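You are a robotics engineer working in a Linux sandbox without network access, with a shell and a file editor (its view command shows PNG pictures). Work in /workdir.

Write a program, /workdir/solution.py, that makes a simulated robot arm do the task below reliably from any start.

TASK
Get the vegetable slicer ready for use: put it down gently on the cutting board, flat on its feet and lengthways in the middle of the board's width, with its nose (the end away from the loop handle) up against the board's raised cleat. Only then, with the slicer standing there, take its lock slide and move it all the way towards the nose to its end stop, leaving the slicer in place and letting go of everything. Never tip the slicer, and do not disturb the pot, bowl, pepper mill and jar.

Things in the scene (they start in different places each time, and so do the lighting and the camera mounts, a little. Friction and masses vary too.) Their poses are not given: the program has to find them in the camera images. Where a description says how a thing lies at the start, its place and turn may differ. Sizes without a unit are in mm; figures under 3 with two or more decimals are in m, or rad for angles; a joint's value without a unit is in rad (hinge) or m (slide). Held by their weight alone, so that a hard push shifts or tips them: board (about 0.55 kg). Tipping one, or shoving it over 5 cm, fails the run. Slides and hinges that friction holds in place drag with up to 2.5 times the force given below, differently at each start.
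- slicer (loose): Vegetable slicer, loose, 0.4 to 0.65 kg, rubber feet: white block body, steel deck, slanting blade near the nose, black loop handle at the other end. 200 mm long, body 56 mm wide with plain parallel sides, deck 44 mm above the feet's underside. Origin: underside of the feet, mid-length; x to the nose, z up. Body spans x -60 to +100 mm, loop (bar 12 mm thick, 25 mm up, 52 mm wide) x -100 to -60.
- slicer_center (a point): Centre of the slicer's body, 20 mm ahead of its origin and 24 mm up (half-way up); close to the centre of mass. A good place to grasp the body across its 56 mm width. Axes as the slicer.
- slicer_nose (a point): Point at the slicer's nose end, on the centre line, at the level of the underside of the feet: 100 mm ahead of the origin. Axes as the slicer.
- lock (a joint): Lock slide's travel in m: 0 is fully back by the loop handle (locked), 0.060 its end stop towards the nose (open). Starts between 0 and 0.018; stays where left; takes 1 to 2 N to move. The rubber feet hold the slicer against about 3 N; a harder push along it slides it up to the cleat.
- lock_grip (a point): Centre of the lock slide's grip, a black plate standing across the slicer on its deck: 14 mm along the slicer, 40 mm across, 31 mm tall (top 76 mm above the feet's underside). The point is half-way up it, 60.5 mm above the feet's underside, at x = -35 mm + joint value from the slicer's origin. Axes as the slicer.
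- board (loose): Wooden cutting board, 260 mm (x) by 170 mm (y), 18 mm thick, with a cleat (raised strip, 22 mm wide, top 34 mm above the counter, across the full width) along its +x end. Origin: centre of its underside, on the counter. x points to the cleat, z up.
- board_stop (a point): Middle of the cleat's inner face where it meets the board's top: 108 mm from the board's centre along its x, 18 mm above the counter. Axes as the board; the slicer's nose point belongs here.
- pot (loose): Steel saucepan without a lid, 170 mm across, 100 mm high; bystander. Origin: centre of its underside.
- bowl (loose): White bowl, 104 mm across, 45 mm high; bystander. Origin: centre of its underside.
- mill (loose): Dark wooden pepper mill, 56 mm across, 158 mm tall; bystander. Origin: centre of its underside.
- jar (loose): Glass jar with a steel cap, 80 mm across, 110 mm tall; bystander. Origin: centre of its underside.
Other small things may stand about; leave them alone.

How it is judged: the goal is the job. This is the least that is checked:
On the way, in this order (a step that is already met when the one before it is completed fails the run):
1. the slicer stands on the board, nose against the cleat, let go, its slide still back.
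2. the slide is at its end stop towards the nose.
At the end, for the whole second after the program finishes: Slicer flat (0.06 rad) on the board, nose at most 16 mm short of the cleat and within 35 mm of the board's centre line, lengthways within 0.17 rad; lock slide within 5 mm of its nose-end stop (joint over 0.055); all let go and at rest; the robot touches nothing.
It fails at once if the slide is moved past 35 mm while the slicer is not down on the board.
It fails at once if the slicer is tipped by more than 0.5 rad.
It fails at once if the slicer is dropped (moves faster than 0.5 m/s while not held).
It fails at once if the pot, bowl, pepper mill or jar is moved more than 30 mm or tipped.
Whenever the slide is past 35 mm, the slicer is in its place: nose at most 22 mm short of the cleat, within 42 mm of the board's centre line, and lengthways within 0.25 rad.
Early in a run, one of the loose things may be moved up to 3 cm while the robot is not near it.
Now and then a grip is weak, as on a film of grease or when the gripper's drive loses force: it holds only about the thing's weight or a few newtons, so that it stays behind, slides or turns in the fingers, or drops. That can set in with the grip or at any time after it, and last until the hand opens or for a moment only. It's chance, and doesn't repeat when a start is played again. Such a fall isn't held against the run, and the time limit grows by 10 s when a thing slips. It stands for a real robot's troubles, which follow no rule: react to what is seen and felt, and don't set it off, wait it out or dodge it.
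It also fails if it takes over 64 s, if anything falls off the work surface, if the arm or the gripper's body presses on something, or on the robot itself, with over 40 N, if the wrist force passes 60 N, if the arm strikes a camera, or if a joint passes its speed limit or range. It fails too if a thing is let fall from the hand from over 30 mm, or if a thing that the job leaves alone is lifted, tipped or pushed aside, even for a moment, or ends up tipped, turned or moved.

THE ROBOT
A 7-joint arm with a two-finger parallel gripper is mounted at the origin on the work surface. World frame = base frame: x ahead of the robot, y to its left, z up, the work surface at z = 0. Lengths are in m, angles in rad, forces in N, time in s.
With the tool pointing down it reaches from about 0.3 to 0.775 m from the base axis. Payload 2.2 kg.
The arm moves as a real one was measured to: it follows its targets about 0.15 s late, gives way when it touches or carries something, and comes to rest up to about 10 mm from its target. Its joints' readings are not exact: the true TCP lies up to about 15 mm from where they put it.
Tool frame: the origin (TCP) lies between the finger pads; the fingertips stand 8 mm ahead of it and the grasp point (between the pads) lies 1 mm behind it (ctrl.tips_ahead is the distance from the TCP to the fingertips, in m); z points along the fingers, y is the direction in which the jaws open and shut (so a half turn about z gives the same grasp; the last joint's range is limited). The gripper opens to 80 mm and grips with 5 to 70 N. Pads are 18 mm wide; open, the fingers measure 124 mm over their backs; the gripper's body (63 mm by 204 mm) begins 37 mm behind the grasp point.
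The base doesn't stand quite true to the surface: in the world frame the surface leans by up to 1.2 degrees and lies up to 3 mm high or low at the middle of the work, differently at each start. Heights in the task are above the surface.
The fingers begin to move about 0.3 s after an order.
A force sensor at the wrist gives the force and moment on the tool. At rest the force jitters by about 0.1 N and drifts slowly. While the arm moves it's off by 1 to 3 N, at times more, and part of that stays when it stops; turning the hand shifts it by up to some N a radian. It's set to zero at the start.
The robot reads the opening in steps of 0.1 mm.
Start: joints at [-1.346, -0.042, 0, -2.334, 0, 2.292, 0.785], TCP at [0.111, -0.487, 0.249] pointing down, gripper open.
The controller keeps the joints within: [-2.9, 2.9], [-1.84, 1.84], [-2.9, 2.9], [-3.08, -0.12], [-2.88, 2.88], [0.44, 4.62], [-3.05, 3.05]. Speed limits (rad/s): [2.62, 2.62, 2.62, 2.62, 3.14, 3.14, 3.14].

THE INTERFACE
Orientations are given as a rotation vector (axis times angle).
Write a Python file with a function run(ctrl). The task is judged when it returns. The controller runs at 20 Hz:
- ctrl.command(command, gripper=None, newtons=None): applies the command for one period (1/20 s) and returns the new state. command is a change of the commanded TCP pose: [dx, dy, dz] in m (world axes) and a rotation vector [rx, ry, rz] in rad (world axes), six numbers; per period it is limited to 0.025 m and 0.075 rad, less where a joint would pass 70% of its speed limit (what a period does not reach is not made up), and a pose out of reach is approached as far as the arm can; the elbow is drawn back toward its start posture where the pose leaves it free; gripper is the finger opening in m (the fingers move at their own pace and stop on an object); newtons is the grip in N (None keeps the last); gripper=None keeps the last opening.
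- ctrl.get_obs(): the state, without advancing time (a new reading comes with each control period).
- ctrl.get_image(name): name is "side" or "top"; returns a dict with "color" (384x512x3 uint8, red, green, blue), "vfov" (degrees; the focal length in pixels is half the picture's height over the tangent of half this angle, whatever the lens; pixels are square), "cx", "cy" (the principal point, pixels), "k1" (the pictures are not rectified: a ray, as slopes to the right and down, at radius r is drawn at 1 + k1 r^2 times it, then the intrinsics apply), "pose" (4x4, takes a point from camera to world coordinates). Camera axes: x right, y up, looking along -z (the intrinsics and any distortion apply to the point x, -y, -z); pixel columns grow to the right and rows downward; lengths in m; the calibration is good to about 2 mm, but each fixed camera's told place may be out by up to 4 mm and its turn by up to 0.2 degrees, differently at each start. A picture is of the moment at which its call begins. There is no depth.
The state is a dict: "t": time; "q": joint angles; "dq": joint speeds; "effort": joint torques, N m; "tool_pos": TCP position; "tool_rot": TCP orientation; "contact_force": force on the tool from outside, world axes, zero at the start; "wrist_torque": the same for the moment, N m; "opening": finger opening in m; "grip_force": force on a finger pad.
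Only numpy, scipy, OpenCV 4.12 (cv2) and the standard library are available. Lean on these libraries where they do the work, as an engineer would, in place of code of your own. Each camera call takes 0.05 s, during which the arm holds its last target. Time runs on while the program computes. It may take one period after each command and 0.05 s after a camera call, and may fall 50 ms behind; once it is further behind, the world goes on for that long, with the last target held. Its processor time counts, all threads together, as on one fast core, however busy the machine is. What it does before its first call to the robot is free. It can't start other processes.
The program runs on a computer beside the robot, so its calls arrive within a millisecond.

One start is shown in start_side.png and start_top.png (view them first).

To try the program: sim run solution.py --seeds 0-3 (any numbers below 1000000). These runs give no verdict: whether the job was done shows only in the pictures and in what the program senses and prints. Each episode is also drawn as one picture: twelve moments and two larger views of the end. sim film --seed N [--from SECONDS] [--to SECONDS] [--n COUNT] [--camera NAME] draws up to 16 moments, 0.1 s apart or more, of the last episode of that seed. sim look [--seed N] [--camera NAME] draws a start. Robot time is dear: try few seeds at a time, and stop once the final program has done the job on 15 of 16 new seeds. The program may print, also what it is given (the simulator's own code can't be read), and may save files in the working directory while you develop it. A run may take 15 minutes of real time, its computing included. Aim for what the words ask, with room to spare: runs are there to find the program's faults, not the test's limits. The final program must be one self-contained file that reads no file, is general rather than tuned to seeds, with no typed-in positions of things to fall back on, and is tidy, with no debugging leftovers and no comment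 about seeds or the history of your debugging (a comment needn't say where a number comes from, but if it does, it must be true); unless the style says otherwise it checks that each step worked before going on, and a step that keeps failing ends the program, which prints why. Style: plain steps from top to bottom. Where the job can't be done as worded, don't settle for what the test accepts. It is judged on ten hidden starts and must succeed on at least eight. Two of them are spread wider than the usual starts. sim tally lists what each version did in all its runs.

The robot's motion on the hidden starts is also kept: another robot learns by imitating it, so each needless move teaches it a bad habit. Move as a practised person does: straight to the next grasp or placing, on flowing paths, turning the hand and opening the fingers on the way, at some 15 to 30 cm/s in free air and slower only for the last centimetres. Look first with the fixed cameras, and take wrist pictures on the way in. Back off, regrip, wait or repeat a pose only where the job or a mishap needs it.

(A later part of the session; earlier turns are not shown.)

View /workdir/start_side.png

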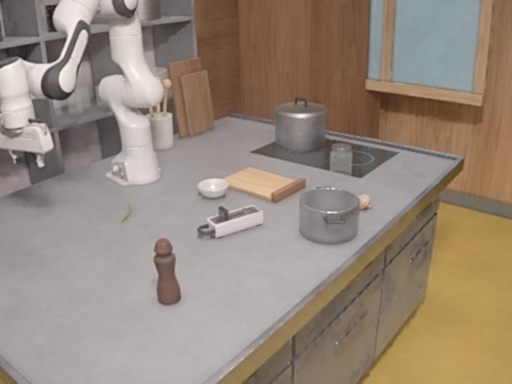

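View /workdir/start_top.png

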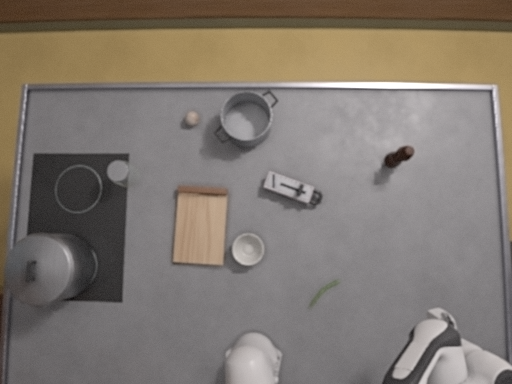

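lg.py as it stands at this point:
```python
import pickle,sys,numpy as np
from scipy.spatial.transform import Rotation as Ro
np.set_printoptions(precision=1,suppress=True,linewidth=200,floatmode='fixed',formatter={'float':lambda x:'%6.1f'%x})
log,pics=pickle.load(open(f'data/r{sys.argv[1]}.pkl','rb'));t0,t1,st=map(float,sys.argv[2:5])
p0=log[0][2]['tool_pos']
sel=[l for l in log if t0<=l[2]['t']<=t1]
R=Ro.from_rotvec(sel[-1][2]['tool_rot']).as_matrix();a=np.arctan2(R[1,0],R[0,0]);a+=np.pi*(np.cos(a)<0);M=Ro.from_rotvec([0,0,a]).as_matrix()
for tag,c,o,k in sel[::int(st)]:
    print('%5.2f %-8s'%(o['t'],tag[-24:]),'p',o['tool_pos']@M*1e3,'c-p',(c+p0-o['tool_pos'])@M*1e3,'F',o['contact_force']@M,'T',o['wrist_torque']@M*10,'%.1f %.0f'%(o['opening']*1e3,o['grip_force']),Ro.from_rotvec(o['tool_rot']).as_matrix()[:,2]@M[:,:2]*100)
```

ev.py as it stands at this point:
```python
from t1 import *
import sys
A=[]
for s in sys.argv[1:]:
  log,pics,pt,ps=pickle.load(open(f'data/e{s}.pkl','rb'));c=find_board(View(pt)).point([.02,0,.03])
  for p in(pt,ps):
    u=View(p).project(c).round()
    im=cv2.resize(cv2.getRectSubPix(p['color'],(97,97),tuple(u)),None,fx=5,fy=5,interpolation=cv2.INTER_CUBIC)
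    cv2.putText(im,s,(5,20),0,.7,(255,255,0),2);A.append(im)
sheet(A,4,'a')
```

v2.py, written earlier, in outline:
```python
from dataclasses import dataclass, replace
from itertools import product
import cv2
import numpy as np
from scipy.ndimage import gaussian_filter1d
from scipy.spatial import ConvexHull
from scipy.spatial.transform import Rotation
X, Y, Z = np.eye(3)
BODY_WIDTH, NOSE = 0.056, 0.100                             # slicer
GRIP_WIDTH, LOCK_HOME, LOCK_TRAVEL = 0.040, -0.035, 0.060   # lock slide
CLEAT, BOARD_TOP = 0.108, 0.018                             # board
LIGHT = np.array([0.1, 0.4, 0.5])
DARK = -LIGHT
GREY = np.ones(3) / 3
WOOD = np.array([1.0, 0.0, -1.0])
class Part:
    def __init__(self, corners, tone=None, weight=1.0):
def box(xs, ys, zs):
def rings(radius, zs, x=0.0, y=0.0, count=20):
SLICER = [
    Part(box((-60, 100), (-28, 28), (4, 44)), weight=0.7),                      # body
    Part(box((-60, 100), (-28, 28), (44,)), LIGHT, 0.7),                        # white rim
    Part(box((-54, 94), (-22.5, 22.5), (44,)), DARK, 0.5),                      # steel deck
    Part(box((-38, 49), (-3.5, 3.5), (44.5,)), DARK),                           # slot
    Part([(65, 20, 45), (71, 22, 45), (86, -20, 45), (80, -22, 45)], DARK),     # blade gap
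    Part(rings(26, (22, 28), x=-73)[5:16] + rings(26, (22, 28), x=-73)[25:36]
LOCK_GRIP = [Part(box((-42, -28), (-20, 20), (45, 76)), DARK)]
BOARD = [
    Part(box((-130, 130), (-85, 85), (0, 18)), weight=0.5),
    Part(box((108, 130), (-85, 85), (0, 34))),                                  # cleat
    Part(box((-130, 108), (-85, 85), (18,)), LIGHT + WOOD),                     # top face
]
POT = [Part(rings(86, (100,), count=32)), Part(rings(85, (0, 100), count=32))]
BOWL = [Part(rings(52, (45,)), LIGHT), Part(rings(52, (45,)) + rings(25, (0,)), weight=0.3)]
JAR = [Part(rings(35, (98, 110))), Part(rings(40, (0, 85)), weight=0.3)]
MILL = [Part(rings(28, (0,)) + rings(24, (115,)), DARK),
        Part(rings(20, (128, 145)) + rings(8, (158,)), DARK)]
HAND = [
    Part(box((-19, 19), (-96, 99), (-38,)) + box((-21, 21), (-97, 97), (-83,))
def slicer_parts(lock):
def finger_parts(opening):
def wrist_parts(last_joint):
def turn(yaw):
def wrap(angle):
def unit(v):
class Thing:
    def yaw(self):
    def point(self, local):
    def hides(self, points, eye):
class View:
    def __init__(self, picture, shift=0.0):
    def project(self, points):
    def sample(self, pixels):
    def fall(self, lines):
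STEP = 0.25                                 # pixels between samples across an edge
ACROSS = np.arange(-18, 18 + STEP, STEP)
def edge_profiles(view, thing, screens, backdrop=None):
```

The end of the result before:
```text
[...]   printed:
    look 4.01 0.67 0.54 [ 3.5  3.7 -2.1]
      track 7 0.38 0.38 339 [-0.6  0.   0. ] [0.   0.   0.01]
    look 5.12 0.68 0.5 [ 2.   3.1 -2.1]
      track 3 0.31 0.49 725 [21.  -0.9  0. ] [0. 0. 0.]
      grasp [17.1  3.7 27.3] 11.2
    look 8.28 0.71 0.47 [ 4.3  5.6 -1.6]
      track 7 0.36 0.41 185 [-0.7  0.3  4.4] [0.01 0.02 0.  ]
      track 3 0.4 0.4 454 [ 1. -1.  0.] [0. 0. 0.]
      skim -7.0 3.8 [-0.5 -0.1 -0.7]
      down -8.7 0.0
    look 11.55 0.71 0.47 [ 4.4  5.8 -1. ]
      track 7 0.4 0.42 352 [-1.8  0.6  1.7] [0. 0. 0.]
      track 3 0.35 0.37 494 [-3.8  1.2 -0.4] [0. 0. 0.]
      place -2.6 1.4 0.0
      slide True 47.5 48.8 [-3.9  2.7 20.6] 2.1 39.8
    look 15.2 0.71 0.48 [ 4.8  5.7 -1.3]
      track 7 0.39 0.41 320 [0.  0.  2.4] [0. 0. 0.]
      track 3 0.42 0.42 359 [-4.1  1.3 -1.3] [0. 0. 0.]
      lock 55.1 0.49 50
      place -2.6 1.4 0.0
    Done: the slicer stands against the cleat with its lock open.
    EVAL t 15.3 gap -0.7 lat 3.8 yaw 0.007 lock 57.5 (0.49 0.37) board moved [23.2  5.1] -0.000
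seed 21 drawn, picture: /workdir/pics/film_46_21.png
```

```bash
cd /workdir; python3 lg.py 14 5.9 7.4 1 | cut -c1-5,15-200; python3 lg.py 14 17 20.7 2 | cut -c1-5,15-200; python3 lg.py 21 12.2 14 1 | cut -c1-5,15-200;  sim film --seed 14 --from 5.8 --to 7.4 --n 12; python3 ev.py 9 14 21 18
```

View /workdir/pics/a.png

```text
 5.98it_for_grip/hold p [ 433.2  417.0   31.3] c-p [   3.2    3.2   -0.5] F [  -0.1    0.2   -0.1] T [  -0.2   -0.1    0.0] 68.9 0 [   1.4   -0.7]
 6.03it_for_grip/hold p [ 433.3  417.0   31.3] c-p [   3.1    3.2   -0.5] F [  -0.0    0.1    0.0] T [  -0.2   -0.1   -0.0] 64.0 0 [   1.4   -0.7]
 6.08it_for_grip/hold p [ 433.4  416.9   31.3] c-p [   3.0    3.3   -0.4] F [  -0.1    0.1    0.4] T [  -0.7   -0.1    0.0] 59.0 0 [   1.5   -0.8]
 6.13it_for_grip/hold p [ 433.9  416.3   31.2] c-p [   2.6    3.9   -0.3] F [  -2.1   -1.4    2.4] T [  -3.9    3.9   -0.4] 55.7 50 [   1.5   -0.9]
 6.18cer/carry/follow p [ 433.8  416.3   31.1] c-p [   1.9    3.7    1.5] F [  -2.5   -2.4    5.2] T [  -5.9    5.1   -0.7] 55.7 50 [   1.5   -0.9]
 6.23cer/carry/follow p [ 433.8  416.3   31.2] c-p [   1.3    3.4    5.1] F [  -1.6   -2.0    4.0] T [  -5.4    3.2   -0.3] 55.7 50 [   1.5   -0.9]
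 6.28cer/carry/follow p [ 433.9  416.3   31.2] c-p [   0.6    3.1   10.3] F [  -1.1   -1.5    1.1] T [  -4.5    0.9    0.0] 55.7 50 [   1.5   -0.8]
 6.33cer/carry/follow p [ 433.9  416.5   31.4] c-p [   0.5    2.9   17.1] F [  -0.9   -2.1   -1.5] T [  -4.4    0.7   -0.4] 55.7 43 [   1.3   -0.7]
 6.38cer/carry/follow p [ 434.0  416.8   32.1] c-p [   0.4    2.6   25.2] F [  -0.2   -0.7   -4.7] T [  -1.9   -0.2   -0.7] 55.7 41 [   1.2   -0.5]
 6.43cer/carry/follow p [ 434.4  417.7   34.0] c-p [  -0.0    1.8   33.8] F [  -0.6   -0.7   -4.5] T [  -2.6    0.8   -0.6] 55.7 40 [   1.2   -0.1]
 6.48cer/carry/follow p [ 435.7  419.1   38.0] c-p [  -1.5    0.4   42.1] F [  -1.3    0.3   -4.5] T [  -3.2    0.8   -0.7] 55.7 40 [   1.5    0.5]
 6.53cer/carry/follow p [ 437.9  421.2   44.7] c-p [  -4.6   -1.2   49.2] F [  -0.4    1.5   -5.5] T [  -2.3   -0.0   -0.6] 55.7 40 [   2.0    1.2]
 6.58cer/carry/follow p [ 440.3  423.0   54.3] c-p [ -10.5   -1.6   51.8] F [   0.3   -0.4   -4.8] T [  -2.1   -0.6   -0.5] 55.7 40 [   2.6    1.8]
 6.63cer/carry/follow p [ 442.3  424.7   66.4] c-p [ -19.3   -0.2   45.4] F [   1.2    0.5   -6.4] T [  -2.2   -1.3   -0.1] 55.7 40 [   3.1    2.1]
 6.68cer/carry/follow p [ 443.1  426.5   80.3] c-p [ -27.7    1.2   32.9] F [   1.7    0.5   -2.2] T [  -2.3   -3.2   -0.4] 55.2 40 [   3.4    2.2]
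 6.73cer/carry/follow p [ 441.1  428.7   94.2] c-p [ -33.2    2.4   19.4] F [   1.4   -0.0    1.0] T [  -0.7   -2.7    0.1] 47.5 0 [   3.4    2.3]
 6.78/release/fingers p [ 435.3  431.9  105.8] c-p [ -27.4   -0.8    7.8] F [   2.2    0.6   -0.6] T [  -0.8   -2.2   -0.0] 37.5 0 [   3.2    2.4]
 6.83esh/release/hold p [ 426.2  435.5  113.4] c-p [ -18.3   -4.4    0.2] F [  -0.8    0.1   -0.3] T [  -0.2   -0.3   -0.2] 27.5 0 [   3.0    2.4]
 6.88esh/release/hold p [ 416.6  438.4  116.8] c-p [  -8.8   -7.4   -3.2] F [  -1.2    0.3    0.1] T [   0.5    1.6   -0.2] 17.5 0 [   2.8    2.1]
 6.93esh/release/hold p [ 409.4  439.6  116.9] c-p [  -1.5   -8.5   -3.4] F [  -2.7    0.9    0.6] T [   0.6    2.4   -0.0] 7.7 0 [   2.6    1.7]
 6.98esh/release/hold p [ 405.5  438.8  115.2] c-p [   2.4   -7.7   -1.6] F [  -3.5    1.3    0.1] T [   0.2    2.2   -0.0] 2.7 0 [   2.4    1.1]
 7.03esh/release/hold p [ 404.7  436.6  113.2] c-p [   3.1   -5.5    0.4] F [  -1.7    0.7   -1.3] T [  -0.3    1.5    0.0] 0.9 0 [   2.2    0.6]
 7.08esh/release/hold p [ 406.0  433.8  112.1] c-p [   1.9   -2.7    1.5] F [  -0.8   -0.1   -0.8] T [  -0.7    0.7   -0.0] 3.1 0 [   2.1    0.3]
 7.13esh/release/hold p [ 408.0  431.4  111.7] c-p [  -0.1   -0.3    1.9] F [   0.1    0.2   -0.4] T [  -1.0   -0.3    0.0] 7.1 0 [   2.1    0.1]
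 7.18esh/release/hold p [ 409.6  429.8  111.6] c-p [  -1.7    1.2    2.0] F [   1.1   -0.4   -0.3] T [  -1.1   -0.6   -0.1] 11.7 0 [   2.2    0.0]
 7.23esh/release/hold p [ 410.4  429.1  111.5] c-p [  -2.5    2.0    2.1] F [   0.3    0.0    0.1] T [  -0.6   -0.7   -0.0] 16.7 0 [   2.1    0.0]
 7.28esh/release/hold p [ 410.3  429.1  111.5] c-p [  -2.5    2.0    2.1] F [   0.3   -0.2   -0.2] T [  -0.8   -0.2    0.0] 21.6 0 [   2.1    0.1]
 7.33esh/release/hold p [ 409.9  429.5  111.5] c-p [  -2.1    1.6    2.1] F [  -0.2    0.1    0.2] T [  -0.4   -0.1   -0.1] 26.6 0 [   2.0    0.1]
 7.38esh/release/hold p [ 409.4  430.0  111.4] c-p [  -1.5    1.1    2.2] F [  -0.2    0.3    0.3] T [  -0.3    0.1   -0.1] 31.6 0 [   2.0    0.1]
17.02t_down/go/follow p [ 557.7  187.0   60.5] c-p [   9.5    5.8   -2.1] F [  -0.5    0.3   -4.9] T [   0.6   -2.3   -0.0] 55.7 50 [  -1.0   -0.9]
17.12t_down/go/follow p [ 559.1  187.6   56.6] c-p [   8.7    5.3   -1.8] F [  -0.4   -0.2   -4.2] T [   0.3   -2.3   -0.0] 55.7 50 [  -0.5   -0.4]
17.23n/skim/go/follow p [ 559.7  187.9   54.8] c-p [   9.3    5.0    0.2] F [  -1.4   -0.1   -0.0] T [  -1.5    7.5   -0.0] 55.7 50 [  -0.5    0.0]
17.32set_down/fingers p [ 559.9  188.2   54.7] c-p [   7.9    5.0    3.4] F [  -1.1    0.0   -3.3] T [  -0.6    2.5   -0.0] 55.9 6 [  -0.6    0.4]
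17.43er/set_down/hold p [ 560.4  188.6   54.9] c-p [   7.5    4.7    3.2] F [  -0.6   -0.1   -3.0] T [  -1.2    1.3    0.3] 55.9 6 [  -0.5    0.7]
17.52er/set_down/hold p [ 560.8  188.9   55.2] c-p [   7.0    4.3    2.9] F [  -0.4   -0.2   -3.5] T [  -1.4    0.1    0.3] 55.9 6 [  -0.5    0.9]
17.62t_down/go/follow p [ 561.0  189.1   55.2] c-p [   6.9    4.2    1.4] F [  -0.3   -0.7   -3.4] T [  -1.9    0.1    0.6] 55.9 6 [  -0.4    1.1]
17.73t_down/go/follow p [ 561.0  189.0   55.2] c-p [   7.0    4.4   -1.5] F [  -0.2   -0.8   -3.2] T [  -2.4   -0.1    0.8] 55.9 6 [  -0.5    1.2]
17.82t_down/go/follow p [ 561.1  189.0   54.7] c-p [   7.0    4.5   -4.1] F [   0.3   -0.5   -2.0] T [  -2.6   -0.4    0.8] 55.9 6 [  -0.5    1.4]
17.93t_down/go/follow p [ 561.4  189.0   53.4] c-p [   6.8    4.6   -5.8] F [   1.2   -0.6   -1.3] T [  -2.5   -2.4    1.0] 55.9 6 [  -0.3    1.6]
18.02t_down/go/follow p [ 562.0  189.2   51.4] c-p [   6.3    4.5   -6.8] F [  -0.7   -1.6    5.4] T [  -6.2    3.3    1.1] 56.0 6 [  -0.1    1.8]
18.12t_down/go/follow p [ 562.0  189.3   51.3] c-p [   6.4    4.6   -9.7] F [  -2.1   -2.0    6.4] T [  -6.5    5.5    1.5] 56.0 6 [  -0.1    1.9]
18.23t_down/go/follow p [ 561.9  189.3   51.2] c-p [   6.6    4.6  -12.5] F [  -1.1   -1.8    6.8] T [  -6.2    3.5    1.1] 56.0 6 [  -0.2    1.9]
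18.32t_down/go/follow p [ 561.9  189.7   50.3] c-p [   6.8    4.3  -14.7] F [  -1.3   -1.3    7.2] T [  -4.2    2.6    0.5] 56.3 6 [  -0.1    2.1]
18.43set_down/fingers p [ 562.0  189.8   49.6] c-p [   6.7    4.2  -15.5] F [  -5.5   -2.7   15.8] T [  -8.1   12.5    0.1] 55.8 50 [  -0.0    2.2]
18.52er/set_down/hold p [ 562.0  189.8   49.6] c-p [   6.7    4.3  -15.5] F [  -6.2   -2.9   18.7] T [  -9.0   14.7   -0.5] 55.8 50 [  -0.1    2.2]
18.62er/set_down/hold p [ 562.0  189.8   49.6] c-p [   6.7    4.3  -15.4] F [  -7.2   -3.1   20.3] T [  -9.9   17.1   -1.3] 55.8 50 [  -0.1    2.3]
18.73er/set_down/hold p [ 562.0  189.8   49.6] c-p [   6.7    4.3  -15.4] F [  -7.6   -3.1   20.6] T [ -10.1   17.7   -2.1] 55.8 50 [  -0.1    2.4]
18.82icer/set_down p [ 562.2  189.9   49.9] c-p [   7.6    5.1    4.0] F [  -3.9   -2.0    8.2] T [  -6.5    9.2   -1.3] 55.8 50 [  -0.1    2.4]
18.93icer/set_down p [ 563.3  191.0   50.8] c-p [   6.4    3.9    5.1] F [   0.3   -0.9   -4.9] T [  -1.2   -0.2    0.3] 55.8 50 [   0.2    2.4]
19.02icer/set_down p [ 564.2  192.2   51.7] c-p [   7.2    2.2    4.2] F [  -0.1   -0.1   -4.8] T [  -0.0   -1.7   -0.1] 55.8 50 [   0.5    2.2]
19.12icer/set_down p [ 565.5  192.6   52.7] c-p [   7.4    1.0    3.3] F [   0.0   -0.4   -4.6] T [  -0.5   -1.7   -0.1] 55.8 50 [   0.9    2.0]
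19.23icer/set_down p [ 566.8  192.8   53.6] c-p [   7.6   -0.1    2.4] F [   0.1   -0.2   -5.0] T [  -0.3   -1.6   -0.0] 55.8 50 [   1.2    1.7]
19.32icer/set_down p [ 568.2  193.0   54.1] c-p [   8.0   -1.2    1.9] F [   0.1   -0.1   -4.8] T [   0.1   -1.5   -0.0] 55.8 50 [   1.5    1.4]
19.43icer/set_down p [ 570.0  192.6   53.9] c-p [   8.2   -1.7    2.0] F [  -0.1   -0.1   -4.4] T [   0.1   -1.5    0.0] 55.8 50 [   1.7    1.2]
19.52icer/set_down p [ 572.0  191.6   53.6] c-p [   8.4   -1.5    2.4] F [  -0.2    0.0   -5.0] T [  -0.0   -1.5    0.0] 55.8 50 [   1.5    0.8]
19.62icer/set_down p [ 574.2  190.5   53.5] c-p [   8.4   -0.8    2.5] F [  -1.5    0.6   -4.1] T [   0.7    1.8   -0.2] 55.8 50 [   1.1    0.5]
19.73icer/set_down p [ 575.4  190.0   53.4] c-p [   9.5   -0.5    2.6] F [  -1.4    0.1   -4.9] T [   0.5    1.6   -0.1] 55.8 50 [   0.4    0.2]
19.82er/set_down/halt p [ 576.9  189.9   53.5] c-p [   4.5   -0.3    3.3] F [  -1.5    0.6   -4.8] T [   0.6    1.6   -0.2] 55.8 50 [  -0.1   -0.0]
19.93t_down/go/follow p [ 578.1  189.7   53.4] c-p [   3.8   -0.2    0.3] F [   0.2    0.3   -4.4] T [   0.2   -1.6    0.0] 55.8 50 [  -0.3   -0.2]
20.02t_down/go/follow p [ 577.7  189.5   52.5] c-p [   4.3    0.1   -1.7] F [   0.1    0.4   -4.7] T [   0.3   -2.0    0.1] 55.8 50 [  -0.4   -0.4]
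20.12t_down/go/follow p [ 577.2  189.1   50.8] c-p [   4.4    0.6   -3.0] F [  -3.4   -0.6    1.3] T [   0.2    6.9    0.2] 55.8 50 [  -0.6   -0.5]
20.23/release/fingers p [ 577.2  189.1   50.7] c-p [   4.2    0.8   -4.5] F [  -1.8   -0.4    2.1] T [   1.1    2.8    0.1] 55.8 50 [  -0.6   -0.5]
20.32own/release/hold p [ 577.2  189.1   50.7] c-p [   4.2    0.8   -4.5] F [  -1.8   -0.3    2.5] T [   1.3    2.9   -0.1] 55.8 50 [  -0.6   -0.5]
20.43own/release/hold p [ 577.2  189.1   50.7] c-p [   4.2    0.8   -4.5] F [  -2.0   -0.0    2.6] T [   2.0    3.0   -0.1] 55.8 50 [  -0.6   -0.5]
20.52own/release/hold p [ 577.2  189.1   50.6] c-p [   4.2    0.8   -4.3] F [  -0.0   -0.0    0.1] T [   0.2   -0.3    0.0] 58.1 0 [  -0.6   -0.6]
20.62own/release/hold p [ 576.7  188.4   49.3] c-p [   4.7    1.5   -3.0] F [   0.5   -0.4    0.3] T [   0.4   -0.2   -0.1] 66.5 0 [  -0.8   -0.8]
12.20it_for_grip/hold p [ 490.2   83.0   83.0] c-p [  -3.4   -0.2    5.3] F [  -0.3   -0.1   -0.1] T [  -0.3   -0.3   -0.1] 44.3 0 [  -1.1   -0.3]
12.25it_for_grip/hold p [ 490.2   83.4   83.6] c-p [  -3.4   -0.7    4.7] F [   1.6   -1.2   -4.1] T [  -5.0   -3.4    0.3] 39.8 40 [  -1.0   -0.2]
12.30k/push_slide p [ 489.9   83.5   83.6] c-p [  -3.1   -0.8    1.8] F [   1.8    1.4    0.2] T [   2.9   -4.1   -0.3] 39.8 40 [  -1.0   -0.2]
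12.35k/push_slide p [ 489.8   83.6   83.6] c-p [  -3.0   -0.8   -1.2] F [   1.4    1.0   -0.3] T [   2.1   -3.5   -0.3] 39.8 40 [  -1.0   -0.2]
12.40k/push_slide p [ 489.8   83.6   83.5] c-p [  -3.0   -0.8   -4.2] F [   2.2    1.1    0.2] T [   2.1   -4.5   -0.2] 39.8 40 [  -1.0   -0.3]
12.45k/push_slide p [ 489.7   83.6   83.4] c-p [  -2.8   -0.9   -7.1] F [   2.0    1.1    1.9] T [   2.0   -4.6   -0.4] 39.8 40 [  -1.1   -0.3]
12.50k/push_slide p [ 489.5   83.7   83.3] c-p [  -2.7   -1.0   -9.9] F [   1.9    1.1    4.0] T [   1.7   -4.3   -0.5] 39.8 40 [  -1.1   -0.4]
12.55k/push_slide p [ 489.5   83.8   83.2] c-p [  -2.7   -1.0  -12.3] F [   1.7    1.6    6.3] T [   1.9   -3.3   -0.5] 39.8 40 [  -1.0   -0.4]
12.60k/push_slide p [ 489.4   83.8   83.1] c-p [  -2.6   -1.1  -14.4] F [   1.0    1.3    9.8] T [   1.0   -1.1   -0.7] 39.8 40 [  -0.9   -0.4]
12.65k/push_slide p [ 489.4   83.9   83.0] c-p [   0.1   -1.2  -16.0] F [  -0.7    0.9   13.8] T [   0.3    2.1   -0.9] 39.8 40 [  -0.8   -0.5]
12.70k/push_slide p [ 489.4   84.0   83.0] c-p [   2.9   -1.2  -17.0] F [  -1.9    1.1   16.2] T [  -0.3    5.0   -0.9] 39.8 40 [  -0.8   -0.5]
12.75k/push_slide p [ 489.6   83.9   83.0] c-p [   5.5   -1.2  -17.5] F [  -1.7    1.7   15.3] T [   1.1    4.8   -1.0] 39.8 40 [  -0.7   -0.5]
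12.80k/push_slide p [ 489.7   83.9   83.0] c-p [   8.1   -1.2  -18.0] F [  -1.9    2.1   14.4] T [   1.9    5.1   -0.8] 39.8 40 [  -0.6   -0.5]
12.85k/push_slide p [ 490.2   83.9   83.0] c-p [  10.4   -1.2  -18.5] F [  -1.8    1.9   14.4] T [   1.6    5.5   -0.6] 39.8 40 [  -0.5   -0.5]
12.90k/push_slide p [ 491.3   83.9   83.1] c-p [  12.0   -1.2  -19.1] F [  -1.8    1.5   13.9] T [   1.7    5.9   -0.6] 39.8 40 [  -0.4   -0.5]
12.95k/push_slide p [ 493.3   83.9   83.0] c-p [  12.8   -1.2  -19.8] F [  -2.9    1.9   15.2] T [   1.7    6.0   -0.4] 39.8 40 [  -0.3   -0.5]
13.00k/push_slide p [ 495.9   83.8   83.0] c-p [  12.9   -1.1  -20.3] F [  -2.5    0.8   15.3] T [   1.2    6.5   -0.3] 39.8 40 [  -0.0   -0.5]
13.05k/push_slide p [ 499.0   83.8   83.0] c-p [  12.6   -1.1  -20.8] F [  -2.1    1.3   15.7] T [   1.0    6.7   -0.3] 39.8 40 [   0.3   -0.4]
13.10k/push_slide p [ 502.3   83.8   83.0] c-p [  12.0   -1.0  -21.2] F [  -2.6    2.0   16.6] T [   0.8    7.1   -0.3] 39.8 40 [   0.6   -0.3]
13.15k/push_slide p [ 505.7   83.7   83.0] c-p [  11.4   -1.0  -21.5] F [  -1.7    1.7   17.4] T [   0.5    7.6   -0.3] 39.8 40 [   0.9   -0.3]
13.20k/push_slide p [ 509.0   83.7   82.9] c-p [  10.8   -0.9  -21.6] F [  -1.6    1.0   18.7] T [   0.1    8.1   -0.2] 39.8 40 [   1.2   -0.2]
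13.25k/push_slide p [ 512.2   83.6   82.9] c-p [  10.3   -0.9  -21.6] F [  -2.5    0.8   18.8] T [  -0.2    8.2   -0.3] 39.8 40 [   1.5   -0.1]
13.30k/push_slide p [ 515.4   83.6   82.9] c-p [   9.9   -0.8  -21.5] F [  -1.9    1.0   18.9] T [  -0.6    8.7   -0.1] 39.8 40 [   1.8   -0.1]
13.35k/push_slide p [ 518.5   83.5   82.9] c-p [   9.6   -0.8  -21.3] F [  -1.3    2.0   17.0] T [   1.3    8.2    0.3] 39.8 40 [   2.1   -0.0]
13.40k/push_slide p [ 521.5   83.6   82.9] c-p [   9.3   -0.8  -21.2] F [  -1.5    1.6   18.9] T [  -1.7    8.3    0.2] 39.8 40 [   2.4    0.0]
13.45k/push_slide p [ 524.4   83.5   82.9] c-p [   9.1   -0.7  -21.3] F [  -2.0    1.5   18.7] T [  -0.5    8.3    0.1] 39.8 40 [   2.6    0.1]
13.50k/push_slide p [ 527.2   83.4   82.9] c-p [   7.4   -0.6  -21.1] F [  -1.5    1.0   17.4] T [  -1.1    7.9   -0.2] 39.8 40 [   2.8    0.1]
13.55k/push_slide p [ 529.9   83.4   82.8] c-p [   5.8   -0.6  -21.1] F [  -1.8    0.3   18.4] T [  -1.4    8.0   -0.1] 39.8 40 [   2.8    0.1]
13.60k/push_slide p [ 532.3   83.3   82.8] c-p [   4.5   -0.6  -21.1] F [  -1.3    0.4   18.8] T [  -1.5    7.9   -0.0] 39.8 40 [   2.8    0.1]
13.65k/push_slide p [ 534.3   83.3   82.8] c-p [   3.7   -0.6  -21.0] F [  -1.6    0.6   19.2] T [  -1.9    7.7   -0.0] 39.8 40 [   2.8    0.1]
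13.70k/push_slide p [ 535.8   83.3   82.8] c-p [   3.2   -0.5  -20.8] F [  -1.7    0.1   19.0] T [  -1.9    7.8   -0.0] 39.8 40 [   2.8    0.1]
13.75k/push_slide p [ 537.1   83.3   82.8] c-p [   3.1   -0.5  -20.6] F [  -1.4    0.6   18.3] T [  -1.9    7.9   -0.0] 39.8 40 [   2.8    0.1]
13.80k/push_slide p [ 537.6   83.3   82.8] c-p [   3.6   -0.5  -20.5] F [  -4.3    0.5   21.4] T [  -3.1   14.2   -0.1] 39.8 40 [   2.6    0.1]
13.85k/push_slide p [ 537.7   83.2   82.8] c-p [   4.7   -0.5  -20.2] F [  -4.5    1.2   19.8] T [   0.2   13.8   -0.2] 39.8 40 [   2.3    0.0]
13.90/push_slide/halt p [ 537.7   83.3   82.8] c-p [  -2.2   -0.2    3.5] F [  -5.2    0.4   19.7] T [  -2.5   14.7   -0.0] 39.8 40 [   2.1   -0.0]
13.95/release/fingers p [ 537.8   83.3   83.1] c-p [  -2.3   -0.2    3.3] F [  -3.7   -0.1   13.0] T [  -4.0   11.0   -0.1] 39.8 40 [   1.9   -0.0]
14.00raw/release/hold p [ 537.8   83.0   83.5] c-p [  -2.3    0.1    2.9] F [   1.1    0.1    0.2] T [   0.2    0.3   -0.1] 39.8 40 [   1.6   -0.1]
picture: /workdir/pics/part_0_14.png
```

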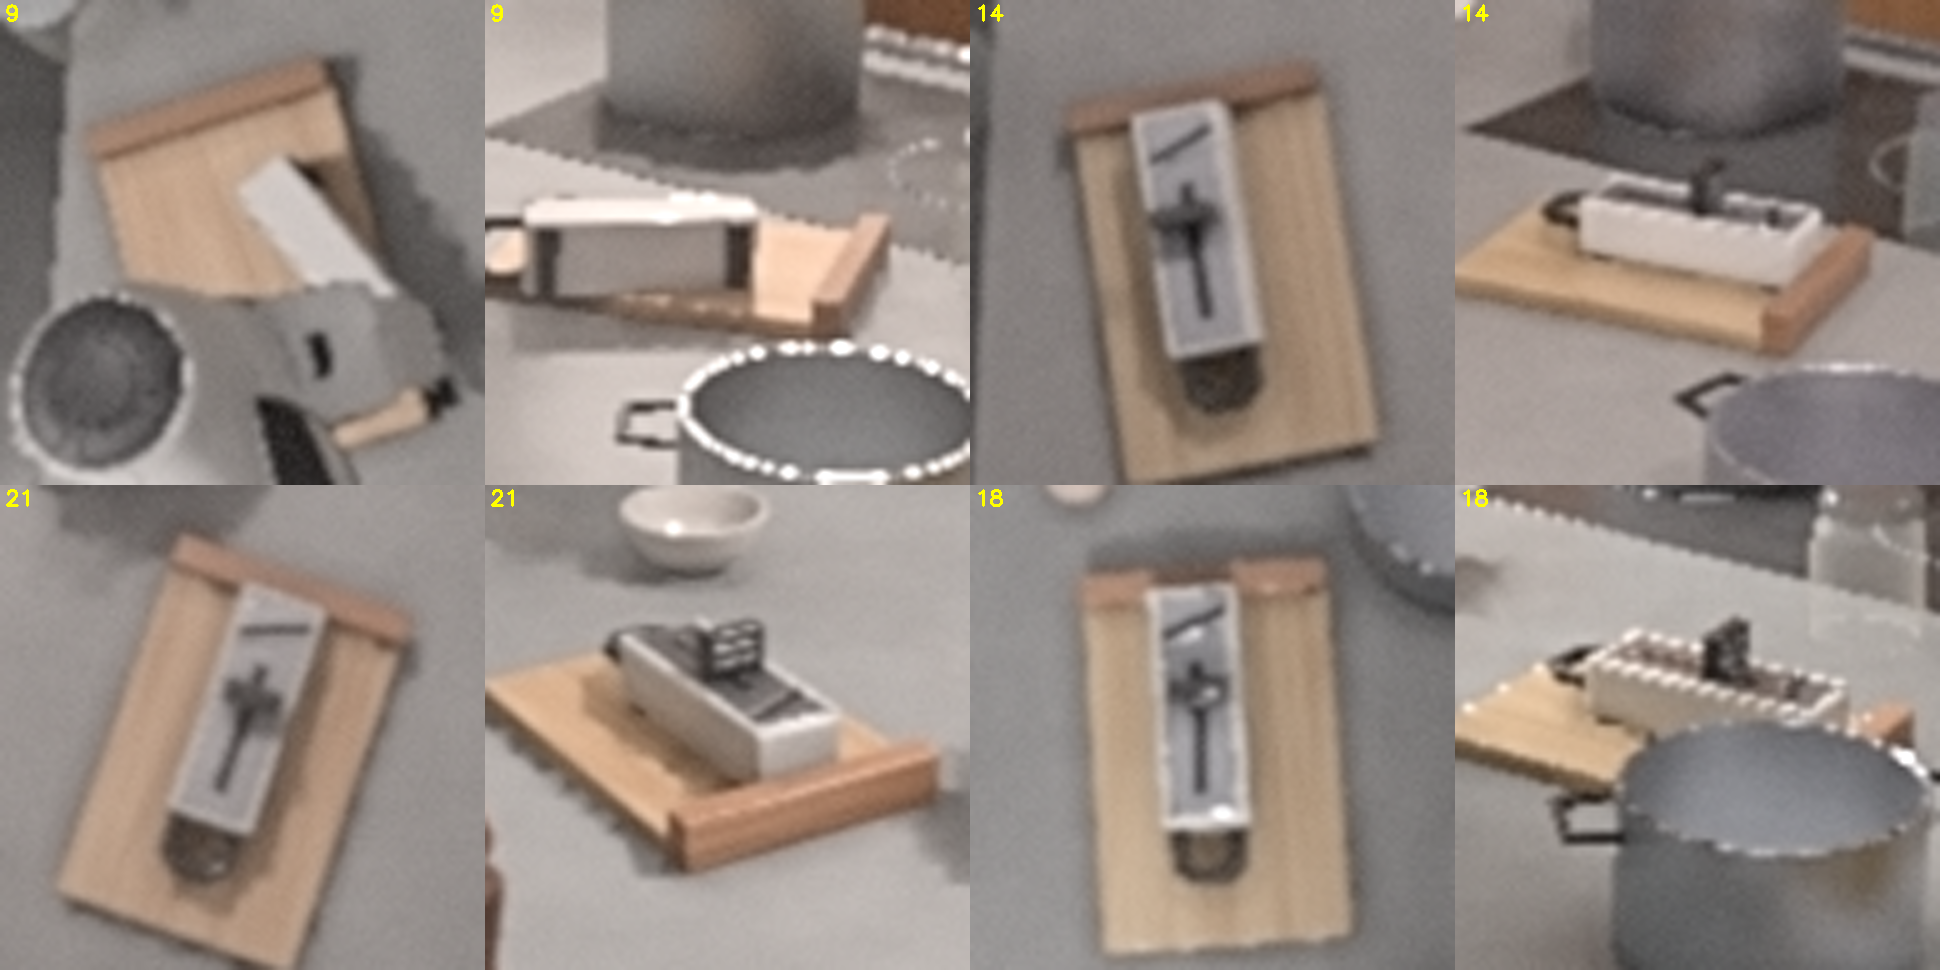

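```bash
cd /workdir; cat > t9.py <<'E'
import pickle,v2
from v2 import *
np.set_printoptions(precision=2,suppress=True,linewidth=200)
class Fake:
    def __init__(s,pics): s.p=list(pics); s.o=pics[0][1]
    def get_obs(s): return s.p[0][1] if s.p else s.o
    def get_image(s,n): m,s.o,p=s.p.pop(0); return p
for s in (1,2,5,6,7,10,13,14,18,19,21,22):
    log,pics,pt,ps=pickle.load(open(f'data/e{s}.pkl','rb'))
    arm=Arm(Fake(pics[:2]+pics[-2:]));sc=Scene(arm);arm.obs=pics[-1][1]
    v2.print=lambda *a:0;sc.look();top=View(pt)
    sl=find_slicer(top,.06);sl.pos=sl.pos+unit(top.eye-sl.pos)*.018;sl.parts=slicer_parts(.06);sl,_=triangulate(sl,top,View(ps,sc.side_shift),.012,.004,screens=sc.bystanders)
    for tone in(DARK,None):
        P=[Part(LOCK_GRIP[0].corners*1000,tone)]
        print(s,np.array([fit(Thing(P,sl.point(l*X),sl.rot),sc.views,[.002*sl.rot[:,0]],screens=sc.screens).match for l in np.arange(0,.069,.004)]))
E
python3 t9.py
```

```text
1 [-0.18 -0.14 -0.12 -0.13 -0.17 -0.23 -0.24 -0.14 -0.12 -0.1  -0.15 -0.12 -0.11  0.06  0.23  0.39  0.55  0.58]
1 [0.23 0.23 0.21 0.25 0.3  0.34 0.35 0.36 0.33 0.34 0.31 0.3  0.31 0.4  0.42 0.5  0.55 0.58]
2 [-0.11 -0.03  0.07  0.13  0.15  0.1  -0.07 -0.    0.07  0.05 -0.11  0.    0.22  0.48  0.59  0.6   0.58  0.46]
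2 [0.33 0.33 0.26 0.26 0.29 0.25 0.29 0.27 0.36 0.37 0.43 0.46 0.49 0.52 0.62 0.61 0.59 0.54]
5 [ 0.01  0.   -0.01  0.    0.   -0.    0.01  0.02  0.01 -0.06 -0.11 -0.18  0.03  0.27  0.45  0.61  0.64  0.61]
5 [0.16 0.18 0.19 0.18 0.19 0.17 0.16 0.16 0.18 0.25 0.28 0.3  0.31 0.4  0.47 0.61 0.64 0.61]
6 [ 0.02  0.02 -0.03 -0.06 -0.01  0.04  0.08  0.1  -0.03  0.    0.   -0.08  0.09  0.37  0.51  0.57  0.55  0.48]
6 [0.22 0.25 0.29 0.3  0.3  0.28 0.29 0.33 0.36 0.34 0.36 0.38 0.44 0.47 0.55 0.59 0.58 0.56]
7 [ 0.14  0.13  0.12  0.11  0.11  0.05  0.02  0.   -0.03  0.03  0.15  0.24  0.25  0.21  0.34  0.34  0.3   0.16]
7 [0.31 0.31 0.29 0.28 0.33 0.33 0.32 0.34 0.35 0.33 0.34 0.39 0.38 0.35 0.42 0.4  0.38 0.39]
10 [-0.06 -0.04  0.   -0.01 -0.02 -0.04 -0.09 -0.04 -0.01 -0.01 -0.01 -0.02  0.01  0.28  0.47  0.51  0.43  0.23]
10 [0.14 0.14 0.15 0.15 0.17 0.18 0.23 0.25 0.26 0.2  0.2  0.19 0.22 0.34 0.46 0.51 0.43 0.33]
13 [-0.02  0.02  0.04  0.06  0.02  0.   -0.    0.02 -0.04 -0.18 -0.17  0.14  0.32  0.44  0.61  0.63  0.58  0.48]
13 [0.23 0.21 0.18 0.19 0.19 0.2  0.16 0.22 0.27 0.31 0.33 0.32 0.43 0.51 0.61 0.62 0.62 0.54]
14 [ 0.03  0.09  0.1   0.05  0.04  0.    0.03  0.   -0.02  0.03  0.06  0.12  0.16  0.29  0.43  0.42  0.33  0.11]
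14 [0.38 0.41 0.41 0.38 0.36 0.36 0.35 0.37 0.39 0.36 0.38 0.38 0.35 0.37 0.43 0.45 0.46 0.43]
18 [ 0.11  0.12  0.07  0.1   0.22  0.22  0.09 -0.07  0.02  0.11  0.13  0.02  0.15  0.21  0.34  0.62  0.62  0.49]
18 [0.22 0.26 0.27 0.28 0.3  0.31 0.33 0.34 0.35 0.37 0.35 0.36 0.38 0.41 0.55 0.7  0.71 0.61]
19 [-0.03 -0.03 -0.12 -0.14 -0.02 -0.02 -0.08 -0.09 -0.07 -0.09 -0.16 -0.09  0.05  0.22  0.38  0.52  0.54  0.42]
19 [0.39 0.41 0.47 0.48 0.44 0.43 0.46 0.44 0.46 0.46 0.47 0.46 0.43 0.45 0.52 0.58 0.55 0.53]
21 [-0.03  0.05  0.08  0.07  0.02 -0.04  0.02  0.13  0.13  0.03 -0.07 -0.1   0.08  0.48  0.61  0.62  0.59  0.49]
21 [0.39 0.35 0.34 0.31 0.29 0.31 0.33 0.29 0.28 0.32 0.36 0.45 0.46 0.5  0.61 0.63 0.63 0.53]
22 [ 0.1   0.11  0.12  0.09  0.06  0.06  0.05 -0.02 -0.04 -0.01  0.1   0.21  0.24  0.24  0.47  0.5   0.44  0.28]
22 [0.23 0.23 0.22 0.21 0.21 0.23 0.25 0.28 0.31 0.33 0.35 0.33 0.33 0.32 0.51 0.56 0.53 0.4 ]
```

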